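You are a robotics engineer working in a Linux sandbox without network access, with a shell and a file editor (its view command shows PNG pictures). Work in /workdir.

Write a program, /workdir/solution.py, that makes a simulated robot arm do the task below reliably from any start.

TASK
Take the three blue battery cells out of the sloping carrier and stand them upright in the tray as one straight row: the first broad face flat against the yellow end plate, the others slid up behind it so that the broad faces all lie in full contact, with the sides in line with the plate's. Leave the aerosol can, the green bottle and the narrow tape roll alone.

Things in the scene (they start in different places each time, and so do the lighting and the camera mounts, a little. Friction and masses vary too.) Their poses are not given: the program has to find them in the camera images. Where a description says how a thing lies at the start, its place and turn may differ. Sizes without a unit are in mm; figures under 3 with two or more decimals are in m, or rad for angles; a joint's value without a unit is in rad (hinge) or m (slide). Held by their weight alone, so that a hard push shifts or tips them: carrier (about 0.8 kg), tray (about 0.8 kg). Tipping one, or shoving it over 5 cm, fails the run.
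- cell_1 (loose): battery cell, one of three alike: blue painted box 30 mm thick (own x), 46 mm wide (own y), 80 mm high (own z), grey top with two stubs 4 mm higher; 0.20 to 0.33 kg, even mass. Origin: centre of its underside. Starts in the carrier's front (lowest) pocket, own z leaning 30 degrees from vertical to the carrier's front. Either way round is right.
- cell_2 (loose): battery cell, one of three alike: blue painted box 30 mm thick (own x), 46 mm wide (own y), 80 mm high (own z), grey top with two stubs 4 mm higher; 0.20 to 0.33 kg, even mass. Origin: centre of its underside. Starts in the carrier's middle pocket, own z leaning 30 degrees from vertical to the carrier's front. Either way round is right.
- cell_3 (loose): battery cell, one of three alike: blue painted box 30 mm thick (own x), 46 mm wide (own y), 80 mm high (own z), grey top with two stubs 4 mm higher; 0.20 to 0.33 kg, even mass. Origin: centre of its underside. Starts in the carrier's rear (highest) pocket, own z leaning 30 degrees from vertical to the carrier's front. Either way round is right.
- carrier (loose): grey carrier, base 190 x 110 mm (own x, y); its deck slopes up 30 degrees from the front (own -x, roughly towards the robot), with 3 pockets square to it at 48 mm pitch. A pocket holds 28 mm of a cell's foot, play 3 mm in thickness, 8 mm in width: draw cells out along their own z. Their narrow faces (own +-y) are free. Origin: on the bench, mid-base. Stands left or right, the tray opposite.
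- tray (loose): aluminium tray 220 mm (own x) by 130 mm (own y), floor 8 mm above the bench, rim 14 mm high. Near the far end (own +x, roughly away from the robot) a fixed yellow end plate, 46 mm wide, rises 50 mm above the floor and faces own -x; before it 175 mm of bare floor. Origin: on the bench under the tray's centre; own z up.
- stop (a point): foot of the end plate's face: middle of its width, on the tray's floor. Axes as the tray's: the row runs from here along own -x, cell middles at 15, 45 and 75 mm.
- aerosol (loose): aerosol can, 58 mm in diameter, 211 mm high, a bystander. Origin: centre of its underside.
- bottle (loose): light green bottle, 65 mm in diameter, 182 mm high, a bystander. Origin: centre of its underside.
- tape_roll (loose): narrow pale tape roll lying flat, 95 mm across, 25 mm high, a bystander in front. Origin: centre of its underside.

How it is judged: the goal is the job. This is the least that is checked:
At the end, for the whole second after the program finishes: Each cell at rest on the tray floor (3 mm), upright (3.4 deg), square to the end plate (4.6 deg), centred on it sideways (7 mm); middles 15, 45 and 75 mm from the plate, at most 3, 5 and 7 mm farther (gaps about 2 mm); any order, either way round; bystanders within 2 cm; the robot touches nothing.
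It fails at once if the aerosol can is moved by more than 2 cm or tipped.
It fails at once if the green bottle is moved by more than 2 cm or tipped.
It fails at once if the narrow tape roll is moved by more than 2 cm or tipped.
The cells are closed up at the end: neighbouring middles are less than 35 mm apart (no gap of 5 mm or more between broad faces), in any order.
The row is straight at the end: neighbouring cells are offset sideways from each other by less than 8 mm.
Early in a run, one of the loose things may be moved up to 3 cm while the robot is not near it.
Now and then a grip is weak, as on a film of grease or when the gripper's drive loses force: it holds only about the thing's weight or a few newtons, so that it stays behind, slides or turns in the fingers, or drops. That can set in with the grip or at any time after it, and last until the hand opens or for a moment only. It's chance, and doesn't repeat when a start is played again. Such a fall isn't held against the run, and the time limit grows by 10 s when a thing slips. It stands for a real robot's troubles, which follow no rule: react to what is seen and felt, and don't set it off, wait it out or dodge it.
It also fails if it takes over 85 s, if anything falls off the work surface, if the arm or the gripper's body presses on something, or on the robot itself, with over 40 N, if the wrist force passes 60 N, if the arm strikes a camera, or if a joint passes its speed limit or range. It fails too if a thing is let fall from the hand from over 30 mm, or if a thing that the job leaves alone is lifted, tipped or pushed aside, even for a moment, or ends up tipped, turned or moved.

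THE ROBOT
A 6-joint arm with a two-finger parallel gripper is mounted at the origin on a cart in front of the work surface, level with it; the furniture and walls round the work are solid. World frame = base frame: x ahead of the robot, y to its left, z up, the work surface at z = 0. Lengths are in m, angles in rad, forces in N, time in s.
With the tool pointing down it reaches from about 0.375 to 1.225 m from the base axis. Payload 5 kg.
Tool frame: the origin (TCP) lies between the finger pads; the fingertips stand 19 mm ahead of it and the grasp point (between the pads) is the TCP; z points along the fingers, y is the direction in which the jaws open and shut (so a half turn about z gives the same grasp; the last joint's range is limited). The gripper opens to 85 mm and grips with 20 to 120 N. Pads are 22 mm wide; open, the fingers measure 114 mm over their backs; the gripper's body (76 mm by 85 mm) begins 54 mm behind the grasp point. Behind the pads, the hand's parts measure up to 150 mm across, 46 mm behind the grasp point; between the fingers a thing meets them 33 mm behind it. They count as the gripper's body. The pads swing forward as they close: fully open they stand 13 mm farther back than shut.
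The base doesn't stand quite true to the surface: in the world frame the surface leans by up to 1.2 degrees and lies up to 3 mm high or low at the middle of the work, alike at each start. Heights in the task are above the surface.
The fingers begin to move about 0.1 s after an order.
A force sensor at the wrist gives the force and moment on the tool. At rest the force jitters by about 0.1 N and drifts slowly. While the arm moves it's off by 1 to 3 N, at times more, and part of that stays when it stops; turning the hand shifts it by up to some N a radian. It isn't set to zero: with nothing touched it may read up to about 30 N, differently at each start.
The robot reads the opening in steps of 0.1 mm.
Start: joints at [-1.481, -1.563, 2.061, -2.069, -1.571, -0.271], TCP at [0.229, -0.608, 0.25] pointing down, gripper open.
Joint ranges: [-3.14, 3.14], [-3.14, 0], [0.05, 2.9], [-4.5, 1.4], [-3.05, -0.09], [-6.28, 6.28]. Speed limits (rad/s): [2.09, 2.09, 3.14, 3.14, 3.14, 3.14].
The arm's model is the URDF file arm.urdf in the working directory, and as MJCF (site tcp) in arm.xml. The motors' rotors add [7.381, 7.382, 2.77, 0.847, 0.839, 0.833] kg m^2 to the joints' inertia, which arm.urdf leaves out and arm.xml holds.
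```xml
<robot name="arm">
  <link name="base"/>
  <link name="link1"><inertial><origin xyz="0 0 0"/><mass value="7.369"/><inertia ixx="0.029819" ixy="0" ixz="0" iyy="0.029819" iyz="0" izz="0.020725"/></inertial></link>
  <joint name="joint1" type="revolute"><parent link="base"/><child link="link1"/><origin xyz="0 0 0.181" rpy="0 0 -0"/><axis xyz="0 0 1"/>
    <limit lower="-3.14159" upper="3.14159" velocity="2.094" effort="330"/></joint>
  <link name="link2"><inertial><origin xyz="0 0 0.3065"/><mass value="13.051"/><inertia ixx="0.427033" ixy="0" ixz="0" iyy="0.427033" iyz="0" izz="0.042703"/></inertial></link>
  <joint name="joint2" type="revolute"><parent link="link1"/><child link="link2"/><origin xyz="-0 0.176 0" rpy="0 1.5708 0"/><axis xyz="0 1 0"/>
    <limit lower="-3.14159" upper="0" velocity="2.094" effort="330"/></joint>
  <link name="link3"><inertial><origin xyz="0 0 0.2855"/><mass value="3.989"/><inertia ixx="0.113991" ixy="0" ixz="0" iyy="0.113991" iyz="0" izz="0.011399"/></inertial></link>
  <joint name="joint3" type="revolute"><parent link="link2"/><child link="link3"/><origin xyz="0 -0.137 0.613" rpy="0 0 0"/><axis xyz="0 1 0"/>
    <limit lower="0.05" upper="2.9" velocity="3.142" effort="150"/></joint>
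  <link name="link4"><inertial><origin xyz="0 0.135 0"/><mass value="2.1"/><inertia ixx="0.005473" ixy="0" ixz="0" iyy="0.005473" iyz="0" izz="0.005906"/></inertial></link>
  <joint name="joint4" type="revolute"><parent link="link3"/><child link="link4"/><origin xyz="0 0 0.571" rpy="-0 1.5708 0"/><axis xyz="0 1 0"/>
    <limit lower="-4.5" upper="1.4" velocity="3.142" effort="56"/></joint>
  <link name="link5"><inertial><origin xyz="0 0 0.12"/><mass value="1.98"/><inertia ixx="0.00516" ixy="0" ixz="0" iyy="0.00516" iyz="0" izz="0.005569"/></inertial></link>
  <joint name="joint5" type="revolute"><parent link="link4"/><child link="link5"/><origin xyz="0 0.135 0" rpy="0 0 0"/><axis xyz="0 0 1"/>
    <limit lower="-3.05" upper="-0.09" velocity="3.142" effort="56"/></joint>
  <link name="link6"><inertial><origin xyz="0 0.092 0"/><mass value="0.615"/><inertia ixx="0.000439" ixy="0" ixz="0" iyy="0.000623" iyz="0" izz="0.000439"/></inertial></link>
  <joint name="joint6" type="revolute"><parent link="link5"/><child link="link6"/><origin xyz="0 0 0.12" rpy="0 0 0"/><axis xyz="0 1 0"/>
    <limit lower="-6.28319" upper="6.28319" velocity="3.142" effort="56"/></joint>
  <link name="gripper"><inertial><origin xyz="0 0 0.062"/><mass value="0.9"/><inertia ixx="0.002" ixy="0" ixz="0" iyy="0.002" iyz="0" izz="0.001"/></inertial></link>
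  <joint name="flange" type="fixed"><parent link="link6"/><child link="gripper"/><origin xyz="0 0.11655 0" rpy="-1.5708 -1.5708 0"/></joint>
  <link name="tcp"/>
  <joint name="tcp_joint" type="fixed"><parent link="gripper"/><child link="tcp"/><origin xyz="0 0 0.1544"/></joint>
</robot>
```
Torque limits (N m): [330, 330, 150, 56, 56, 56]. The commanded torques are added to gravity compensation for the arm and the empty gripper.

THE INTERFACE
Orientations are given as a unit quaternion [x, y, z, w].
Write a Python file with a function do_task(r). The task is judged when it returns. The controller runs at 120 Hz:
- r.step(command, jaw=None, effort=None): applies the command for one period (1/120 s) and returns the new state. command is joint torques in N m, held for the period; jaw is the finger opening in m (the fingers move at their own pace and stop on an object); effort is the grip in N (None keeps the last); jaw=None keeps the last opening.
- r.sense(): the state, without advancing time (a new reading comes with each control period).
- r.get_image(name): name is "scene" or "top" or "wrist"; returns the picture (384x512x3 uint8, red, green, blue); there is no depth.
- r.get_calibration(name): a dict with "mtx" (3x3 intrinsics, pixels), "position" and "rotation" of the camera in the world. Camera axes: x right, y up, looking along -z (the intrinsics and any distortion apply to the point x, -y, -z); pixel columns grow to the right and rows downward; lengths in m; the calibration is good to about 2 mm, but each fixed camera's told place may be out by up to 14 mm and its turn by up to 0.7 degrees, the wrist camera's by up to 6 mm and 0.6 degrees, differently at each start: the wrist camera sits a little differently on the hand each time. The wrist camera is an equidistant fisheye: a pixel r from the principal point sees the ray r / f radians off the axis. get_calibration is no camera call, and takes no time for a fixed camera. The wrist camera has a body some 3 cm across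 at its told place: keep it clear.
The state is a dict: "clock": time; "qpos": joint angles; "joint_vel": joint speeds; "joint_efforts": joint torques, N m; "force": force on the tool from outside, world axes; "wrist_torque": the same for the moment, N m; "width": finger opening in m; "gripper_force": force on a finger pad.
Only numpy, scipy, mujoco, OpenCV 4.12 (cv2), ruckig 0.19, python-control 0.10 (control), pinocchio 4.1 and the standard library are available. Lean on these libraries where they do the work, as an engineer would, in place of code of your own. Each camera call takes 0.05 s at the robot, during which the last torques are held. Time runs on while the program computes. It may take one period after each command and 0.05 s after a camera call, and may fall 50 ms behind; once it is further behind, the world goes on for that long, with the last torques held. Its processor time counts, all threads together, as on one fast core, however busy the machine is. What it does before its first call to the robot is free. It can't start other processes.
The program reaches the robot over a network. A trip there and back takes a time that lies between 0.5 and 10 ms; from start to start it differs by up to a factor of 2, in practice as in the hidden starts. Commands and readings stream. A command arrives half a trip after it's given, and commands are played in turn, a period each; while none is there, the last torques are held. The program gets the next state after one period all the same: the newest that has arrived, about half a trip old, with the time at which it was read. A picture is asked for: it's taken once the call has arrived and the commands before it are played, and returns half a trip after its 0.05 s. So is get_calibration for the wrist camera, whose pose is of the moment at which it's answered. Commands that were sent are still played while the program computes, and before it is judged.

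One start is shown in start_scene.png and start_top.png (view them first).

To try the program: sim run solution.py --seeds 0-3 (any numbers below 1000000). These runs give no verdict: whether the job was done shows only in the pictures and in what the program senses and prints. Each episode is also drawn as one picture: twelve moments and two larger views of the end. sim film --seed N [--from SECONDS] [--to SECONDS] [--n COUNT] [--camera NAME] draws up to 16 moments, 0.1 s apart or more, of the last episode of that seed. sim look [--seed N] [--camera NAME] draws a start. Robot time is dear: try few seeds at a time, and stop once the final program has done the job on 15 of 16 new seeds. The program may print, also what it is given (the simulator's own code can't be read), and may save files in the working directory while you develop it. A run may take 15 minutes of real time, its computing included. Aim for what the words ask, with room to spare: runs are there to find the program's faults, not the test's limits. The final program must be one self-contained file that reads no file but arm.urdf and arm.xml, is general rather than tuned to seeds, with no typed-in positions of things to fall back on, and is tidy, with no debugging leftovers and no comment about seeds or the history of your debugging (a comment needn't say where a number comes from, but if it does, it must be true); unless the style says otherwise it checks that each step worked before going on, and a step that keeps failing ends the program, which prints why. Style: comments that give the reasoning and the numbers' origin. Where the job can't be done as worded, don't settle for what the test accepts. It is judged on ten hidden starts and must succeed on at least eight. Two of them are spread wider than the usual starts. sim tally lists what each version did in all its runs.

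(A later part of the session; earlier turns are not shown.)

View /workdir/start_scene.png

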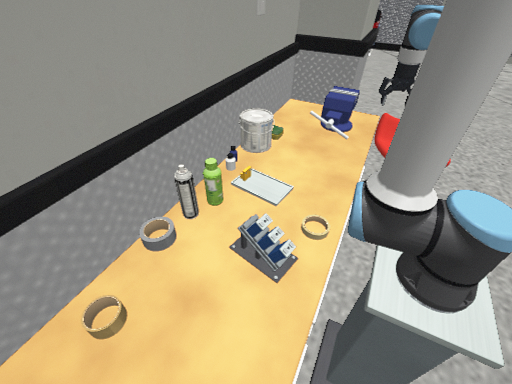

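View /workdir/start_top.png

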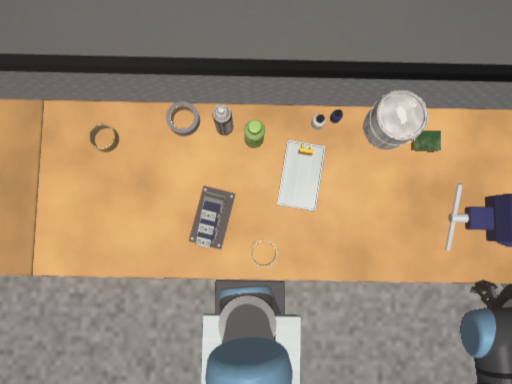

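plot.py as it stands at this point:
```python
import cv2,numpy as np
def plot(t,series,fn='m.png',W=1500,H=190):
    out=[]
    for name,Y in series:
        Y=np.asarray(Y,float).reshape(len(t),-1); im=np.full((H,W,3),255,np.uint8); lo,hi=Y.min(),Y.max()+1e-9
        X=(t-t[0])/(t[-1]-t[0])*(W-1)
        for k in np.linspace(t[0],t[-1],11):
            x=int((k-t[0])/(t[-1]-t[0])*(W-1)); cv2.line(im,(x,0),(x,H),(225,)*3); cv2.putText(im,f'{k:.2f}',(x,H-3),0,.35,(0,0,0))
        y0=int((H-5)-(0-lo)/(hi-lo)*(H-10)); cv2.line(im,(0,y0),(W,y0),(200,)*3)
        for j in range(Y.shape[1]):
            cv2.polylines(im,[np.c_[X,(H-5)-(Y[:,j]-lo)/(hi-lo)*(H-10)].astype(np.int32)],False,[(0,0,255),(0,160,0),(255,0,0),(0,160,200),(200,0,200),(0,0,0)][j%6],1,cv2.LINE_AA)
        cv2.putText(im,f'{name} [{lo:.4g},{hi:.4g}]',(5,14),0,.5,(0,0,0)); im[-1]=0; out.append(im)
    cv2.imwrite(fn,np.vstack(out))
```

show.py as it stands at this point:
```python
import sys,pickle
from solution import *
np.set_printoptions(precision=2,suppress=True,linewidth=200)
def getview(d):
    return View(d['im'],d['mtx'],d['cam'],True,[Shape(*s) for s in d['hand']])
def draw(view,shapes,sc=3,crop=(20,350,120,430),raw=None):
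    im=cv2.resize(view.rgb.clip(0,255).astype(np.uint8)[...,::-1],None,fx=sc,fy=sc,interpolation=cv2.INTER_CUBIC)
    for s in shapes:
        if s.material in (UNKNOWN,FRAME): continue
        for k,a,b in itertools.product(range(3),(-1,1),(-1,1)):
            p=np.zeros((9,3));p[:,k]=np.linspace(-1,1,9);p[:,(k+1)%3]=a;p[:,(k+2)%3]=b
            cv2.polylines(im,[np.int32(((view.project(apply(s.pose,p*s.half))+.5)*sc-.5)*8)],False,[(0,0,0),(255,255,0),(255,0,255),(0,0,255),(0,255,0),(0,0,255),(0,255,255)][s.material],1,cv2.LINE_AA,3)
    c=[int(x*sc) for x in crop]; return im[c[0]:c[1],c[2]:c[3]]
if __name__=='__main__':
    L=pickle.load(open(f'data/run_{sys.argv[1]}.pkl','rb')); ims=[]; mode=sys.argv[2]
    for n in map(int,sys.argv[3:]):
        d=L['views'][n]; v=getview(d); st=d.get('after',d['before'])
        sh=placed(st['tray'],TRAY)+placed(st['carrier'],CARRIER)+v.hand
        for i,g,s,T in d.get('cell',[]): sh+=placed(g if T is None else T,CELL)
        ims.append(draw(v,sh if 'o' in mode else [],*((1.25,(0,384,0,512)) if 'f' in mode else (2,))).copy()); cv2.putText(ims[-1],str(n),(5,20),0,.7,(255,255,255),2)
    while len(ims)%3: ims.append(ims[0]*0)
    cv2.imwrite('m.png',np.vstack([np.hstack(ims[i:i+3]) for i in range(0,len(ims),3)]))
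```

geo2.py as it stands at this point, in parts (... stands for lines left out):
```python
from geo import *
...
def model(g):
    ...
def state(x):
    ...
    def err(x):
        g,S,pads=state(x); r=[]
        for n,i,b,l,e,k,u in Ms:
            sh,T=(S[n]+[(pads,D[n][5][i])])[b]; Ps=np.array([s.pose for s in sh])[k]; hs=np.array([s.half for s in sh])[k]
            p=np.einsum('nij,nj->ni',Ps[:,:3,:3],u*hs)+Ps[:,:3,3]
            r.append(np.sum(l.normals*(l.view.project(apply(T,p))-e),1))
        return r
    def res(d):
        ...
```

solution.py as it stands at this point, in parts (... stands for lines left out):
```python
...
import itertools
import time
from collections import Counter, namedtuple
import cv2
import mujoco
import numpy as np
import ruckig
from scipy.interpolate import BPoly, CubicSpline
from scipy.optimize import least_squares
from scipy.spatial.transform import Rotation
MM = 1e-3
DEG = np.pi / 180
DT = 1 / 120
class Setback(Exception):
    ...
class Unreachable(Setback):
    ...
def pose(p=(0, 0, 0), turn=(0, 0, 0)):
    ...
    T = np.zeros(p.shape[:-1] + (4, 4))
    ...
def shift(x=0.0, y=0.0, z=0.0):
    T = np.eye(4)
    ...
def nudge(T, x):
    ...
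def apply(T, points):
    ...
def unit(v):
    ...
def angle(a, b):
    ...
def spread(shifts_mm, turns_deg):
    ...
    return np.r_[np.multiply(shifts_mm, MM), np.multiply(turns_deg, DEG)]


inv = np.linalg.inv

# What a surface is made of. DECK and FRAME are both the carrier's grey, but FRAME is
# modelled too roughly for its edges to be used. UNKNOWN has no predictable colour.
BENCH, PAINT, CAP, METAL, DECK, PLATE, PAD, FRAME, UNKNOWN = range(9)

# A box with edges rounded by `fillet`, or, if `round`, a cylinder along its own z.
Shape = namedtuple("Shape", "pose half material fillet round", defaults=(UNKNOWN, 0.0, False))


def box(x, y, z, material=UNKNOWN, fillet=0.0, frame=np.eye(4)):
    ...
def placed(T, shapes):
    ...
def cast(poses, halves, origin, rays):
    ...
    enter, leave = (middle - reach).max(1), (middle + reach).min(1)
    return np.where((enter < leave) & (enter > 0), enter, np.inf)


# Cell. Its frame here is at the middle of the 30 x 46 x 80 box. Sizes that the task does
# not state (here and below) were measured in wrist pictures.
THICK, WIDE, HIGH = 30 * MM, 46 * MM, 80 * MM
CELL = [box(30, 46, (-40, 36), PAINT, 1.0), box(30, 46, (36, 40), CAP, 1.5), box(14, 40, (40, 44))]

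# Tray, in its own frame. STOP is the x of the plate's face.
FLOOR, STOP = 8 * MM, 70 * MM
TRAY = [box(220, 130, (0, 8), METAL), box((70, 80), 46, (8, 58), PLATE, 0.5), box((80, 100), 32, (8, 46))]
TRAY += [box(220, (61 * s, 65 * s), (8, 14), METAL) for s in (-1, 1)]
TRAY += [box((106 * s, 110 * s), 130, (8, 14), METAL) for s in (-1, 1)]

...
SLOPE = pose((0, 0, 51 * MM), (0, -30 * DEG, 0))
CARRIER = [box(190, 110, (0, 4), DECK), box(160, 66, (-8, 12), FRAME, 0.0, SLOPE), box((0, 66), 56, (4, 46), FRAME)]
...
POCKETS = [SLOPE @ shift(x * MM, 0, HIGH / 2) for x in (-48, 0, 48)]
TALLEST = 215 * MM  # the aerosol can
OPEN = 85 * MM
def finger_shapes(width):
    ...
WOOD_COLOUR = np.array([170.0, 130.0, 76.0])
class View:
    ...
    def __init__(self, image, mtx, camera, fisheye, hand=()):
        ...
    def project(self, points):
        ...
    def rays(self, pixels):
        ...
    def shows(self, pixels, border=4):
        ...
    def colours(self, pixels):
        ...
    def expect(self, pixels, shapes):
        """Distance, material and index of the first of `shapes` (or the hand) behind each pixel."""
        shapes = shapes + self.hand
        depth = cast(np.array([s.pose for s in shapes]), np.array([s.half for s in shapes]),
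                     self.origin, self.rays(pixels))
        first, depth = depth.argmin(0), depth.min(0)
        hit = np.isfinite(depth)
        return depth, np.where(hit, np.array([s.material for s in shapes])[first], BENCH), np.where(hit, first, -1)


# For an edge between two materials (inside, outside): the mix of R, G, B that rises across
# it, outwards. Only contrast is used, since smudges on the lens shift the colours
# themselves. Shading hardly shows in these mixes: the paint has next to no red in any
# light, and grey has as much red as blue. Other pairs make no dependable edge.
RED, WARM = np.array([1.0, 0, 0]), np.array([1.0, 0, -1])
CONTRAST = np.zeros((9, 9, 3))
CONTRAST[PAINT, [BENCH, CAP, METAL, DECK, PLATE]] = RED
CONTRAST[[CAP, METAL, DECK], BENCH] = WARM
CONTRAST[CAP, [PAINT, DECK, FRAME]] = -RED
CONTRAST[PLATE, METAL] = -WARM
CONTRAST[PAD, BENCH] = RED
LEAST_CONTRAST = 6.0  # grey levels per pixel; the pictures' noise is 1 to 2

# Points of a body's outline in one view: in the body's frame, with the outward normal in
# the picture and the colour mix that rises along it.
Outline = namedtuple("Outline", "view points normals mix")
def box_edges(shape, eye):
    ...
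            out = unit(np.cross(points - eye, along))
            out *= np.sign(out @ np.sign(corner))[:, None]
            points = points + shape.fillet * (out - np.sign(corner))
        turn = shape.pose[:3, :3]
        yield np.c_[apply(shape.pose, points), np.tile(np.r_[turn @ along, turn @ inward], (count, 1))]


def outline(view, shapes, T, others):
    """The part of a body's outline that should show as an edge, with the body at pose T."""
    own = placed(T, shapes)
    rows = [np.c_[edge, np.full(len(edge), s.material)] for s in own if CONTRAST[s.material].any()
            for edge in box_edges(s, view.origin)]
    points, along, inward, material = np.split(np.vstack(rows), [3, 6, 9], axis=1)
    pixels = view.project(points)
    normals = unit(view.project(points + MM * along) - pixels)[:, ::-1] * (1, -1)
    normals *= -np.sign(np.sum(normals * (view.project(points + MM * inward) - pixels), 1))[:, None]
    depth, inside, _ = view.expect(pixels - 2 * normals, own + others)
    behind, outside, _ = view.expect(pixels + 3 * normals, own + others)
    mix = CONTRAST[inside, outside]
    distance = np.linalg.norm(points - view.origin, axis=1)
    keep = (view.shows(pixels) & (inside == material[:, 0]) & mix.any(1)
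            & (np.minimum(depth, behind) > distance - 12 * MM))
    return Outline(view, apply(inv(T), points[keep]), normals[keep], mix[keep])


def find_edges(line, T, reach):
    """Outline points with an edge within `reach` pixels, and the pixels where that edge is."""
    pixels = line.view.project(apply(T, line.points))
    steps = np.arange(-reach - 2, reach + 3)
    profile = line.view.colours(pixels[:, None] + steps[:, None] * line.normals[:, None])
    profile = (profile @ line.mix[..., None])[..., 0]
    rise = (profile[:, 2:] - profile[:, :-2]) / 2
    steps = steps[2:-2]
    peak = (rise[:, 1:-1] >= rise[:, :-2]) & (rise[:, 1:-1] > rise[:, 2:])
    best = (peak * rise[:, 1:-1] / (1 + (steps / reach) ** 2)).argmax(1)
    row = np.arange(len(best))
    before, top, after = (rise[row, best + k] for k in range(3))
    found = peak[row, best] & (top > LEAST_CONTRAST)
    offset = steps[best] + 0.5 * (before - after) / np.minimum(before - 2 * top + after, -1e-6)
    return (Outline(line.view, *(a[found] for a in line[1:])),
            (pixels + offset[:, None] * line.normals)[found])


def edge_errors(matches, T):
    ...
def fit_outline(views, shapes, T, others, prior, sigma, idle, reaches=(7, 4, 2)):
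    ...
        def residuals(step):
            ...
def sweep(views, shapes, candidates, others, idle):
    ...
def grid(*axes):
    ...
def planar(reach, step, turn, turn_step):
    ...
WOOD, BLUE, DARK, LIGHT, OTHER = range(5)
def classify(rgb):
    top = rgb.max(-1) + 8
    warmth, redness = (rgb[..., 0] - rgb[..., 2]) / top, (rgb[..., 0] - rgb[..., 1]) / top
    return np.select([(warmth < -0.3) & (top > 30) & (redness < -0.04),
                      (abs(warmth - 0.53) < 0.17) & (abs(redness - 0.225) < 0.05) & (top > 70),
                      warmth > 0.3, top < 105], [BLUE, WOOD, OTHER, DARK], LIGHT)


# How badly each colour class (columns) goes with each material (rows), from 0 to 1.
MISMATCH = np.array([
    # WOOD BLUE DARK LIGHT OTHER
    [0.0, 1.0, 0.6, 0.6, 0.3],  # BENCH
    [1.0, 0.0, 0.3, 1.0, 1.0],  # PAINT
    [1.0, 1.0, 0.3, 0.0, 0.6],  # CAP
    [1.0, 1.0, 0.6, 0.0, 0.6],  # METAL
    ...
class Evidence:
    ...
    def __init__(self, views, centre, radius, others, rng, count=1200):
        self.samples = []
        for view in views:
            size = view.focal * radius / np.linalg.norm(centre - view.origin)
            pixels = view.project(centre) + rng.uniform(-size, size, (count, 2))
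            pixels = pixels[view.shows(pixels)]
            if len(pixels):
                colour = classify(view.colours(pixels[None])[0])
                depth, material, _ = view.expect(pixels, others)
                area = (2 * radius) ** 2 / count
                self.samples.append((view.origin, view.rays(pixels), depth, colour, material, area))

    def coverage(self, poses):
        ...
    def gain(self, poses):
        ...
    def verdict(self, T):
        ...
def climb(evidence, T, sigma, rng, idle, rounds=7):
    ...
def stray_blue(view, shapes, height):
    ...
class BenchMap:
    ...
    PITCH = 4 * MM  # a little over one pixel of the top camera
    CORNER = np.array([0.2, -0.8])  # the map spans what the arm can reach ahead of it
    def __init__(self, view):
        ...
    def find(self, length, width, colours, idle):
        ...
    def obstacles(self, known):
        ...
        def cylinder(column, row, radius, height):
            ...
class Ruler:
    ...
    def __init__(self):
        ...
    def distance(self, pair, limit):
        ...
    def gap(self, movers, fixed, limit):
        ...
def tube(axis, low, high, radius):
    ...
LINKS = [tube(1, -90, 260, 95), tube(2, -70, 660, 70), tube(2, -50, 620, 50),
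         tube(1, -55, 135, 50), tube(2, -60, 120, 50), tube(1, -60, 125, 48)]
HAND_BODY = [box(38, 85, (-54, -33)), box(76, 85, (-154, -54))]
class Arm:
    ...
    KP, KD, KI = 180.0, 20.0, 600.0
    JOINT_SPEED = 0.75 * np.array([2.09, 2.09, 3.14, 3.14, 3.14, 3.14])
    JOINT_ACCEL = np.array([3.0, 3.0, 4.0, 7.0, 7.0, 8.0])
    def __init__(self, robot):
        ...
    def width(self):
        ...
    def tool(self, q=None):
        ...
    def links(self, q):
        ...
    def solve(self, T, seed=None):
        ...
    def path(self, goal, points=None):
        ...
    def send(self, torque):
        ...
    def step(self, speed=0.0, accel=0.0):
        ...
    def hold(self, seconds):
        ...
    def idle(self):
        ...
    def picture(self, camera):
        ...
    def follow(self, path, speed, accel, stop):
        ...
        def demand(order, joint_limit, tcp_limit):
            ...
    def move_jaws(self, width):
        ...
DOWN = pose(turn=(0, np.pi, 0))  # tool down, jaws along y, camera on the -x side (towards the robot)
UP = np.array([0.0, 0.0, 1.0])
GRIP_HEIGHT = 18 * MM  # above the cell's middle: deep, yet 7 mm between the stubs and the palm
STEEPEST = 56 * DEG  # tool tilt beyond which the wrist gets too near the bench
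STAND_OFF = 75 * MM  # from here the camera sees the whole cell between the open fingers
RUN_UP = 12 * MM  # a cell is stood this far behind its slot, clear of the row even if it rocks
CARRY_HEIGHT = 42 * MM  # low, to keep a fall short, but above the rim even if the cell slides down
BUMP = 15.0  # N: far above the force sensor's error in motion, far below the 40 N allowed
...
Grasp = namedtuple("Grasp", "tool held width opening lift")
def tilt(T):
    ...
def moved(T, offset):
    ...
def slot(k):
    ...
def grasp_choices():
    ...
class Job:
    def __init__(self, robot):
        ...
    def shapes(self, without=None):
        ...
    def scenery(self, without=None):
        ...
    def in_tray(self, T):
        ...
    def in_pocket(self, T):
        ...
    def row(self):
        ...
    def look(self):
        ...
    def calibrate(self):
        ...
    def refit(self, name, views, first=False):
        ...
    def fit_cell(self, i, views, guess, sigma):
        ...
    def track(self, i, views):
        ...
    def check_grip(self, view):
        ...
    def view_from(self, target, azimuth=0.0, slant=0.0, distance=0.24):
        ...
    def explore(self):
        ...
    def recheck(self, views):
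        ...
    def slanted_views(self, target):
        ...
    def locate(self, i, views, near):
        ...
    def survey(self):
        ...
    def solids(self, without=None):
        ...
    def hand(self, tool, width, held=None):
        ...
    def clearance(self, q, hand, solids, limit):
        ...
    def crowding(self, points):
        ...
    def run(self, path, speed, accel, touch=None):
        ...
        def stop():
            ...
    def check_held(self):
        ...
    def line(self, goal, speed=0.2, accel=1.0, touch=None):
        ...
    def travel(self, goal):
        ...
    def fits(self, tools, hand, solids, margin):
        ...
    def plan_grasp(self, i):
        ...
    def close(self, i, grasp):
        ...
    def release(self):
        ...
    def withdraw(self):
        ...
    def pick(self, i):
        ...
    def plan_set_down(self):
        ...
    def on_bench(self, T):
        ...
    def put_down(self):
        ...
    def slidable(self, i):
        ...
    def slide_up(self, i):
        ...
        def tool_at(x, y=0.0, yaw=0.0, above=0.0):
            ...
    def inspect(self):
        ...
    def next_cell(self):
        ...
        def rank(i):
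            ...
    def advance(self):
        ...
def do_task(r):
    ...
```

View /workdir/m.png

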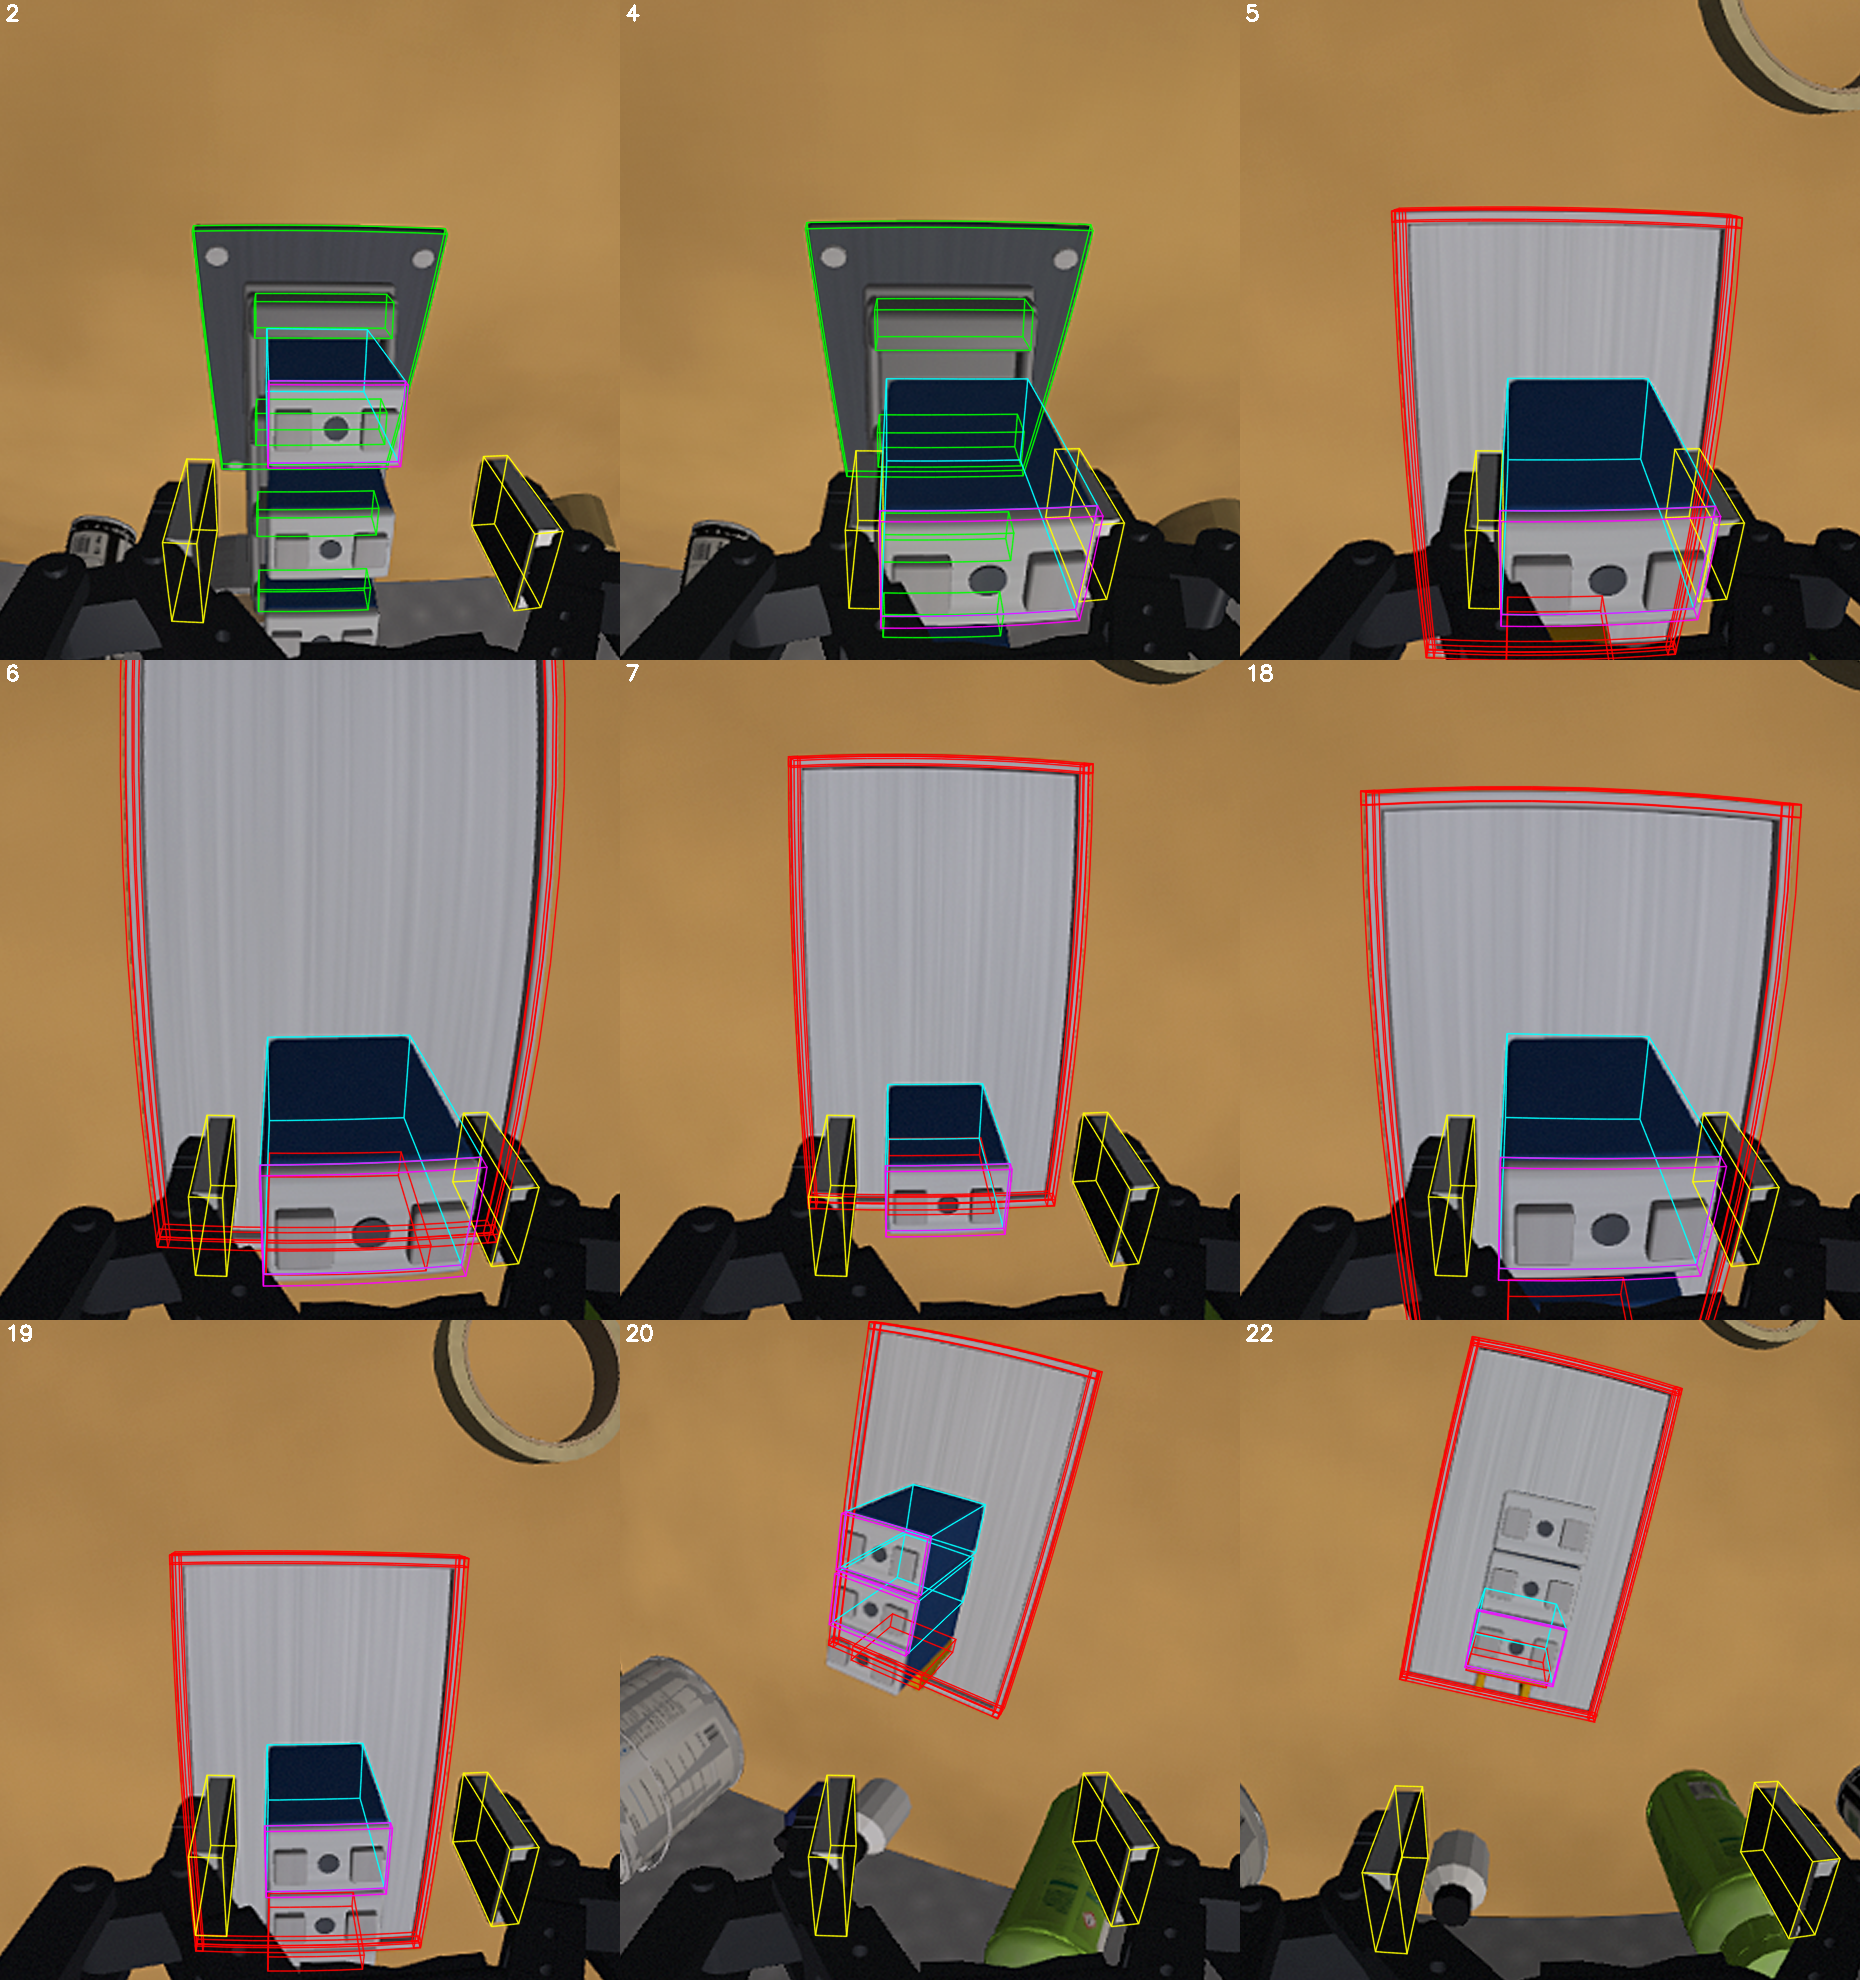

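```bash
cd /workdir; python - <<'E'
s=open('solution.py').read()
s=s.replace("BENCH, PAINT, CAP, METAL, DECK, PLATE, PAD, FRAME, UNKNOWN = range(9)","BENCH, PAINT, CAP, VENT, METAL, DECK, PLATE, PAD, GREY, UNKNOWN = range(10)").replace("FRAME","GREY").replace("np.zeros((9, 9, 3))","np.zeros((10, 10, 3))")
s=s.replace("""DECK and GREY are both the carrier's grey, but GREY is
# modelled too roughly for its edges to be used.""","""VENT is the dark dot in the middle of a cell's grey CAP. GREY
# parts are modelled too roughly for their edges to be used.""")
s=s.replace("box(30, 46, (36, 40), CAP, 1.5), box(14, 40, (40, 44))]","""box(30, 46, (36, 40), CAP, 1.5),
        box(8, 8, (40, 40.3), VENT)._replace(round=True), box(14, (8, 21), (40, 44), GREY), box(14, (-21, -8), (40, 44), GREY)]""")
s=s.replace("CONTRAST[PLATE, METAL]","CONTRAST[VENT, [CAP, GREY]] = RED\nCONTRAST[PLATE, METAL]")
s=s.replace("    [1.0, 1.0, 0.6, 0.0, 0.6],  # METAL","    [1.0, 1.0, 0.0, 0.0, 0.6],  # VENT\n    [1.0, 1.0, 0.6, 0.0, 0.6],  # METAL")
s=s.replace('''def outline(view''','''def disc_edges(shape, eye):
    """As box_edges, for the rim of a flat disc."""
    if angle(shape.pose[:3, 2], eye - shape.pose[:3, 3]) < 60 * DEG:
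        a = np.linspace(0, 2 * np.pi, 16, endpoint=False)
        out, along = (np.c_[np.cos(b), np.sin(b)] @ shape.pose[:3, :2].T for b in (a, a + np.pi / 2))
        yield np.c_[shape.pose[:3, 3] + shape.half[0] * out, along, -out]


def outline(view''').replace("for edge in box_edges(s, view.origin)]","for edge in (disc_edges if s.round else box_edges)(s, view.origin)]")
open('solution.py','w').write(s)
E
cat > geo3.py <<'E'
from show import *
import solution as S
G0=dict(stop=70,pt=10,bt=4,sx=0,sz=51,cap=4,tip=6,padw=22,pady=43.2,f=0,cx=0,cy=0,k1=0,tw=130,tl=220,th=14,bw=130,bl=220,cw=46,ct=30,kw=46,kt=30,vent=8,ch=0,vz=0)
SG=dict(f=3,cx=3,cy=3,k1=.02,padw=.5)
for k in sys.argv[2].split(','): SG[k]=1e-4
def model(g):
    tray=[box(g['bl'],g['bw'],(0,8),METAL),box(g['tl'],g['tw'],(7,g['th']),METAL),box((g['stop'],g['stop']+g['pt']),46,(8,58),PLATE,.5),TRAY[2]]
    car=[box(190,110,(0,g['bt']),DECK)]+[s._replace(material=GREY) for s in CARRIER[1:]]
    cell=[box(g['ct'],g['cw'],(-40+g['ch'],40-g['cap']),PAINT,1.),box(g['kt'],g['kw'],(40-g['cap'],40),CAP,1.5),box(g['vent'],g['vent'],(40+g['vz'],40.3+g['vz']),VENT)._replace(round=True)]+CELL[3:]
    pads=[box(g['padw'],(s*g['pady'],s*(g['pady']+7)),(g['tip']-37,g['tip']),PAD) for s in (-1,1)]+finger_shapes(.0854)[2:]
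    return tray,car,cell,pads
L=pickle.load(open(f'data/run_{sys.argv[1]}.pkl','rb')); V=L['views']; M0=V[0]['mount']
idx=[0,1]+list(range(19,34)); st=V[19]['after']; vs={i:getview(V[i]) for i in idx}; tools={i:V[i]['cam']@inv(M0) for i in idx}
class VV(View):
    k1=0
    def project(self,p):
        u=(View.project(self,p)-self.centre); return self.centre+u*(1+self.k1*np.sum(u**2,-1,keepdims=True)/self.focal**2)
for v in vs.values(): v.__class__=VV
keys=list(G0); ng=len(keys)
sig=np.r_[[SG.get(k,3) for k in keys],spread([5]*3,[.5]*3),spread([20,20,5],[1,1,5]),spread([20,20,5],[1,1,5]),np.tile(spread([2,3,.01],[.01,.01,2]),3)]
def state(x):
    x=x*sig; g={k:G0[k]+v for k,v in zip(keys,x)}; tray,car,cell,pads=model(g)
    y=x[ng:].reshape(6,6); M=nudge(M0,y[0]); Tt=nudge(st['tray'],y[1])
    B=[(tray,Tt),(car,nudge(st['carrier'],y[2]))]+[(cell,nudge(Tt@slot(i),y[3+i])) for i in range(3)]
    for i,v in vs.items():
        v.camera=tools[i]@M;v.origin=v.camera[:3,3];v.focal=V[0]['mtx'][0,0]+g['f'];v.centre=V[0]['mtx'][:2,2]+(g['cx'],g['cy']);v.k1=g['k1']
    return g,B,pads
x=np.zeros(len(sig))
for reach in (7,4,3,2,2):
    g,B,pads=state(x); Ms=[]
    for i,v in vs.items():
        for b,(sh,T) in enumerate(B+[(pads,tools[i])]):
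            if (i<2 and b in (2,3,4)) or (b==5 and i not in (0,1,22,23,24)) or (i<2 and b<2 and b!=i): continue
            h=v.hand
            if b==5: v.hand=[]
            oth=[s for k,(a,t) in enumerate(B) if k!=b for s in placed(t,a)]+[Shape(*s) for s in st['obst']]*(b!=5)
            l=outline(v,sh,T,oth); v.hand=h
            if not len(l.points): continue
            l,e=find_edges(l,T,reach)
            if not len(l.points): continue
            loc=np.array([apply(inv(s.pose),l.points) for s in sh]); hs=np.array([s.half for s in sh])
            dist=np.sort(np.abs(np.abs(loc)-hs[:,None]),2)[...,1]+np.array([s.material>=GREY for s in sh])[:,None]+np.maximum(np.abs(loc)-hs[:,None],0).max(2)
            k=dist.argmin(0)
            if b in (2,3,4): k[np.hypot(*l.points[:,:2].T)<.008]=2; k[(l.mix[:,0]>0)&(l.mix[:,2]==0)&(k==1)]=0
            Ms.append((i,b,l,e,k,loc[k,np.arange(len(k))]/hs[k]))
    def err(x):
        g,B,pads=state(x); r=[]
        for i,b,l,e,k,u in Ms:
            sh,T=(B+[(pads,tools[i])])[b]; Ps=np.array([s.pose for s in sh])[k]; hs=np.array([s.half for s in sh])[k]
            p=np.einsum('nij,nj->ni',Ps[:,:3,:3],u*hs)+Ps[:,:3,3]
            r.append(np.sum(l.normals*(l.view.project(apply(T,p))-e),1))
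        return r
    def res(d):
        e=np.concatenate(err(x+d)); s=reach/4; return np.r_[np.sign(e)*s*np.sqrt(np.log1p((e/s)**2))*2,x+d]
    x=x+least_squares(res,x*0,max_nfev=6,x_scale=10.).x
g,B,pads=state(x); print({k:round(float(v),3 if k=='k1' else 1) for k,v in g.items()})
r=err(x)
print([ (len(e:=np.concatenate([a for a,m in zip(r,Ms) if m[1]==b])),float(np.median(abs(e)).round(2))) for b in range(6)])
y=(x*sig)[ng:].reshape(6,6); print(y/spread([1]*3,[1]*3))
for sh,T in B[:2]: print(T[:3,3]*1e3,T[:3,2]/DEG)
E
python geo3.py 76165 x & python geo3.py 76165 f,cx,cy,k1 >o1 & python geo3.py 76165 tw,tl,cw,ct,ch,vz > o2; wait; cat o1 o2
python -c "
from plot import *; import pickle
L=pickle.load(open('data/run_76165.pkl','rb'))['steps']
L=L[(L[:,0]>29)&(L[:,0]<40)]
plot(L[:,0],[('e',L[:,1:7]),('F',L[:,7:10]-L[0,7:10]),('w',L[:,10]),('gf',L[:,11]),('tau',L[:,21:27]),('dt',np.r_[0,np.diff(L[:,0])])])
"
```

View /workdir/m.png

```text
{'stop': 69.9, 'pt': 10.0, 'bt': 1.8, 'sx': 0.0, 'sz': 51.0, 'cap': 6.6, 'tip': 5.8, 'padw': 21.3, 'pady': 42.7, 'f': -0.4, 'cx': -0.3, 'cy': 0.7, 'k1': 0.001, 'tw': 132.5, 'tl': 222.0, 'th': 8.9, 'bw': 130.8, 'bl': 222.2, 'cw': 44.8, 'ct': 28.3, 'kw': 45.7, 'kt': 28.7, 'vent': 8.0, 'ch': -0.7, 'vz': -1.3}
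[(2119, 0.23), (498, 0.09), (821, 0.17), (531, 0.11), (1141, 0.14), (200, 0.1)]
[[ 0.19  0.18 -0.21 -0.29  0.17  0.08]
 [ 2.04 -0.39 -0.17 -0.07 -1.09  0.03]
 [-0.35 -0.28  2.85  0.48 -0.44  0.03]
 [-1.24 -0.22 -0.   -0.   -0.    1.08]
 [-1.24  0.15 -0.    0.   -0.    0.78]
 [-1.74  0.05 -0.   -0.   -0.    1.36]]
[ 555.68 -156.62    0.84] [-1.03 -0.11 57.29]
[535.88 267.98   0.57] [-1.11 -0.5  57.28]
{'stop': 70.1, 'pt': 9.8, 'bt': 1.9, 'sx': 0.0, 'sz': 51.0, 'cap': 6.4, 'tip': 6.2, 'padw': 21.4, 'pady': 42.8, 'f': 0.0, 'cx': -0.0, 'cy': 0.0, 'k1': 0.0, 'tw': 132.5, 'tl': 221.9, 'th': 9.0, 'bw': 130.7, 'bl': 222.1, 'cw': 44.9, 'ct': 28.7, 'kw': 45.8, 'kt': 29.1, 'vent': 8.0, 'ch': -0.4, 'vz': -0.0}
[(2050, 0.24), (498, 0.08), (604, 0.17), (308, 0.08), (921, 0.13), (200, 0.1)]
[[ 0.18  0.41  0.1  -0.12  0.12  0.07]
 [ 1.68 -0.58 -0.32 -0.06 -1.1   0.02]
 [-0.6  -0.37  2.73  0.44 -0.37  0.02]
 [-1.58 -0.19 -0.01 -0.   -0.    0.94]
 [-1.24  0.18 -0.   -0.   -0.    0.8 ]
 [-1.56  0.09 -0.   -0.   -0.    1.33]]
[ 555.29 -156.73    0.7 ] [-1.04 -0.12 57.29]
[535.64 267.88   0.45] [-1.04 -0.46 57.28]
{'stop': 71.0, 'pt': 9.8, 'bt': 2.0, 'sx': -0.0, 'sz': 51.0, 'cap': 4.9, 'tip': 3.1, 'padw': 21.0, 'pady': 42.0, 'f': 0.6, 'cx': 1.5, 'cy': 0.9, 'k1': 0.002, 'tw': 130.0, 'tl': 220.0, 'th': 12.1, 'bw': 130.9, 'bl': 221.8, 'cw': 46.0, 'ct': 30.0, 'kw': 46.7, 'kt': 30.4, 'vent': 8.0, 'ch': 0.0, 'vz': -0.0}
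[(1947, 0.23), (501, 0.09), (834, 0.22), (559, 0.18), (1177, 0.2), (186, 0.11)]
[[ 0.65 -1.42  0.67 -0.27 -0.11  0.11]
 [ 2.62 -0.09 -0.75 -0.16 -1.34  0.14]
 [ 0.84 -0.4   1.93  0.42 -0.43  0.08]
 [-1.07 -0.41 -0.   -0.    0.    0.04]
 [-0.38  0.04 -0.   -0.    0.    0.57]
 [-0.19  0.09 -0.    0.   -0.01  1.23]]
[ 556.31 -156.45    0.27] [-1.26  0.02 57.28]
[537.1  267.9   -0.33] [-1.1  -0.44 57.28]
```

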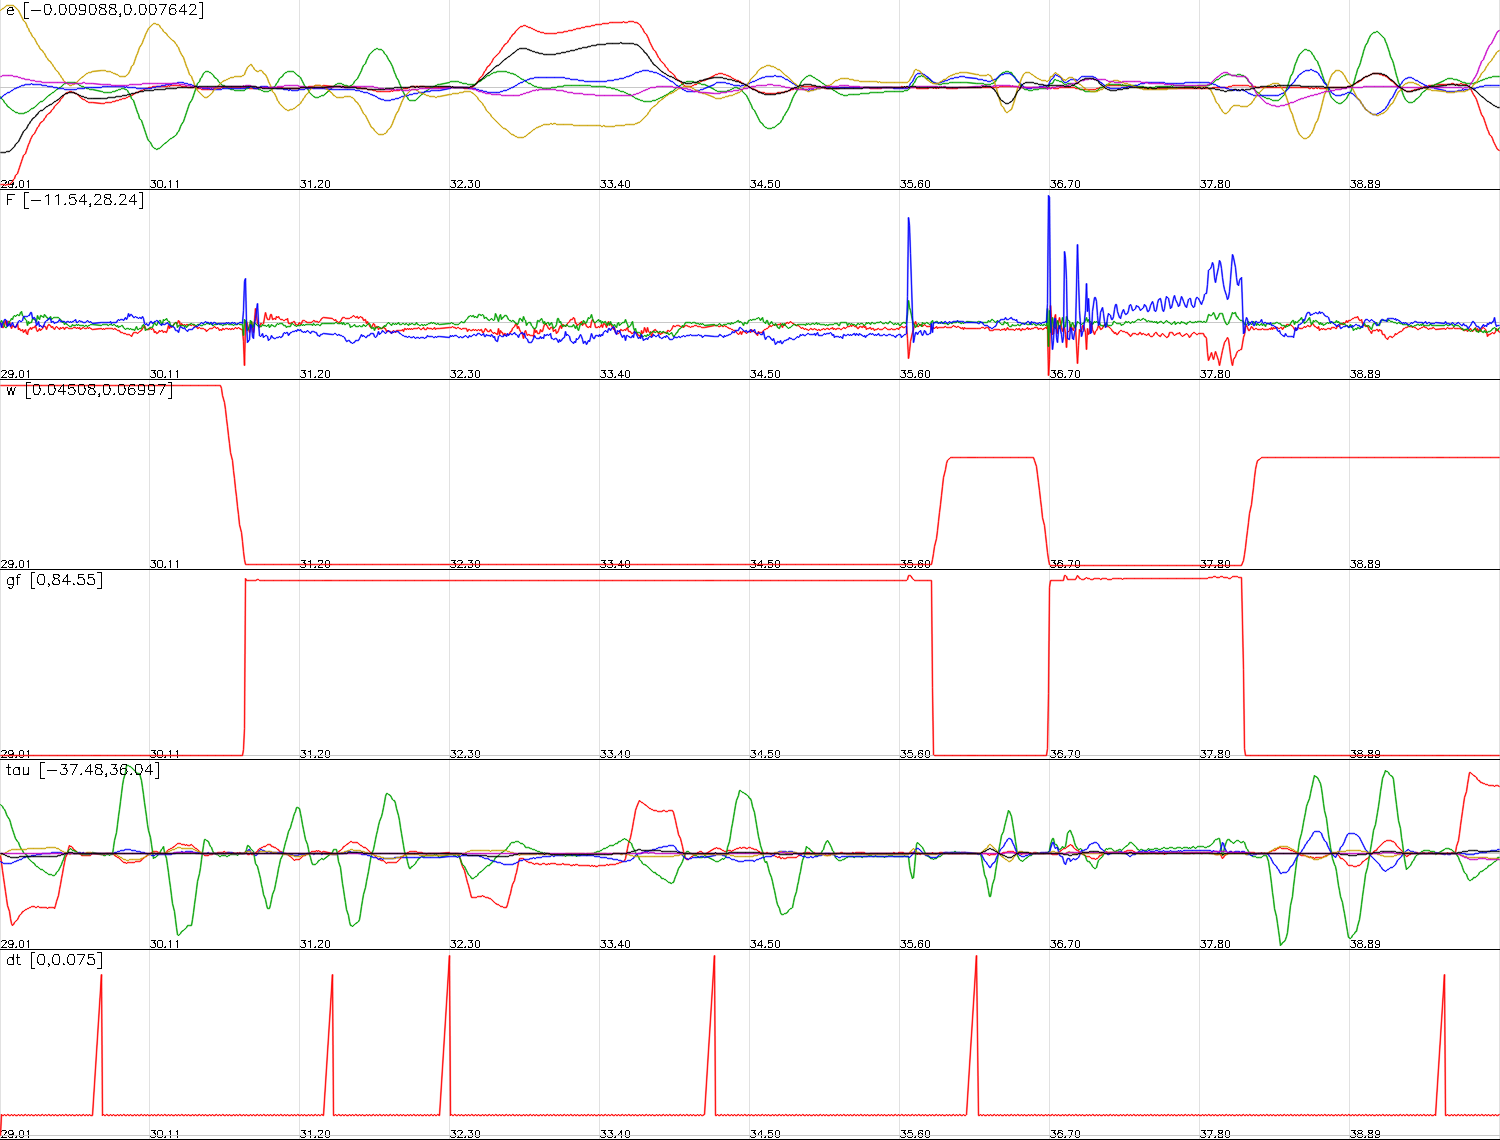

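```bash
cd /workdir; python - <<'E'
s=open('solution.py').read()
a=s.index("    rows = [np.c_[edge"); b=s.index("def find_edges")
s=s[:a]+'''    rows = [np.c_[edge, np.tile((s.material, s.fillet), (len(edge), 1))] for s in own if CONTRAST[s.material].any()
            for edge in (disc_edges if s.round else box_edges)(s, view.origin)]
    points, along, inward, material, fillet = np.split(np.vstack(rows), [3, 6, 9, 10], axis=1)
    pixels = view.project(points)
    distance = np.linalg.norm(points - view.origin, axis=1)
    normals = unit(view.project(points + MM * along) - pixels)[:, ::-1] * (1, -1)
    normals *= -np.sign(np.sum(normals * (view.project(points + MM * inward) - pixels), 1))[:, None]
    # Look at the model just inside the edge, just outside (past the corner that the fillet
    # cuts off) and well outside: the edge must be unhidden and stand alone.
    clear = 0.3 + 0.5 * view.focal * fillet / distance[:, None]
    scene = [s for s in own if not s.round]
    depth, inside, _ = view.expect(pixels - 2 * normals, own + others)
    near, outside, _ = view.expect(pixels + clear * normals, scene + others)
    far, beyond, _ = view.expect(pixels + (clear + 2) * normals, scene + others)
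    mix = CONTRAST[inside, outside]
    keep = (view.shows(pixels) & (inside == material[:, 0]) & mix.any(1) & np.all(mix == CONTRAST[inside, beyond], 1)
            & (np.min([depth, near, far], 0) > distance - 12 * MM))
    return Outline(view, apply(inv(T), points[keep]), normals[keep], mix[keep])


'''+s[b:]
s=s.replace("depth, inside, _ = view","depth, inside = view").replace("near, outside, _ =","near, outside =").replace("far, beyond, _ =","far, beyond =").replace("depth, material, _ = view","depth, material = view")
s=s.replace("""        first, depth = depth.argmin(0), depth.min(0)
        hit = np.isfinite(depth)
        return depth, np.where(hit, np.array([s.material for s in shapes])[first], BENCH), np.where(hit, first, -1)""","""        material, depth = np.array([s.material for s in shapes])[depth.argmin(0)], depth.min(0)
        return depth, np.where(np.isfinite(depth), material, BENCH)""").replace("Distance, material and index of the first","Distance and material of the first")
open('solution.py','w').write(s)
s=open('geo3.py').read()
s=s.replace("PAINT,1.)","PAINT,FI)").replace("CAP,1.5)","CAP,FK)").replace("def model","FI,FK=map(float,sys.argv[3:5])\ndef model").replace("cap=4","cap=6").replace("bt=4","bt=3")
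open('geo3.py','w').write(s)
E
python geo3.py 76165 f,cx,cy,k1,vz 1 1.5 >o0 & python geo3.py 76165 f,cx,cy,k1,vz 2.5 2 >o1 & python geo3.py 76165 f,cx,cy,k1,vz,cw,ct,kw,kt,ch 2.5 2 > o2; wait; cat o0 o1 o2; python - <<'E'
from show import *
L=pickle.load(open('data/run_76165.pkl','rb'));V=L['views']
cv2.imwrite('m.png',np.hstack([draw(getview(V[25]),[],5,(70,270,170,340)),draw(getview(V[18]),[],5,(140,340,170,340))]))
E
```

View /workdir/m.png

```text
{'stop': 71.5, 'pt': 8.7, 'bt': 1.7, 'sx': -0.0, 'sz': 51.0, 'cap': 4.9, 'tip': 6.2, 'padw': 21.2, 'pady': 42.6, 'f': -0.0, 'cx': 0.0, 'cy': 0.0, 'k1': -0.0, 'tw': 129.6, 'tl': 219.6, 'th': 13.2, 'bw': 129.0, 'bl': 220.3, 'cw': 44.6, 'ct': 28.5, 'kw': 45.6, 'kt': 29.2, 'vent': 8.1, 'ch': 0.8, 'vz': 0.0}
[(864, 0.07), (498, 0.09), (806, 0.08), (529, 0.09), (1127, 0.1), (200, 0.09)]
[[ 0.26  0.3  -0.47 -0.13  0.11  0.07]
 [ 1.27 -0.4  -2.01 -0.11 -1.22  0.04]
 [-0.25 -0.3   2.57  0.53 -0.38  0.02]
 [-0.2  -0.26  0.    0.   -0.    0.37]
 [-0.33  0.12 -0.    0.   -0.    0.73]
 [-0.71  0.02  0.   -0.    0.    1.31]]
[ 554.93 -156.45   -0.99] [-1.14 -0.05 57.28]
[535.99 267.96   0.29] [-1.05 -0.55 57.28]
{'stop': 71.2, 'pt': 9.1, 'bt': 1.8, 'sx': 0.0, 'sz': 51.0, 'cap': 4.3, 'tip': 5.9, 'padw': 21.2, 'pady': 42.6, 'f': -0.0, 'cx': 0.0, 'cy': 0.0, 'k1': -0.0, 'tw': 129.7, 'tl': 219.8, 'th': 13.2, 'bw': 129.0, 'bl': 220.3, 'cw': 45.2, 'ct': 29.2, 'kw': 46.4, 'kt': 29.8, 'vent': 8.1, 'ch': 0.5, 'vz': 0.0}
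[(903, 0.07), (498, 0.08), (776, 0.1), (519, 0.11), (1106, 0.1), (200, 0.1)]
[[ 0.25  0.22 -0.37 -0.15  0.1   0.06]
 [ 1.44 -0.31 -2.1  -0.09 -1.21  0.04]
 [-0.06 -0.23  2.77  0.54 -0.4   0.01]
 [-0.1  -0.24 -0.    0.   -0.    0.57]
 [-0.3   0.13  0.    0.   -0.    0.71]
 [-0.68  0.04  0.   -0.    0.    1.18]]
[ 555.11 -156.4    -1.08] [-1.14 -0.08 57.28]
[536.17 268.04   0.5 ] [-1.07 -0.56 57.28]
{'stop': 71.4, 'pt': 9.3, 'bt': 1.8, 'sx': -0.0, 'sz': 51.0, 'cap': 4.4, 'tip': 5.1, 'padw': 21.3, 'pady': 42.6, 'f': 0.0, 'cx': -0.0, 'cy': 0.0, 'k1': 0.0, 'tw': 130.0, 'tl': 220.1, 'th': 12.9, 'bw': 129.4, 'bl': 219.9, 'cw': 46.0, 'ct': 30.0, 'kw': 46.0, 'kt': 30.0, 'vent': 8.1, 'ch': 0.0, 'vz': 0.0}
[(965, 0.07), (498, 0.09), (816, 0.17), (546, 0.21), (1131, 0.21), (191, 0.1)]
[[ 0.18 -0.04  0.22 -0.18  0.08  0.08]
 [ 1.62 -0.19 -1.73 -0.1  -1.35  0.06]
 [ 0.1  -0.11  3.35  0.52 -0.45  0.02]
 [-0.12 -0.32  0.   -0.    0.    0.17]
 [-0.05  0.09 -0.    0.    0.    0.56]
 [-0.19  0.03  0.   -0.   -0.    1.26]]
[ 555.32 -156.32   -0.71] [-1.28 -0.03 57.28]
[536.32 268.17   1.08] [-1.11 -0.54 57.28]
```

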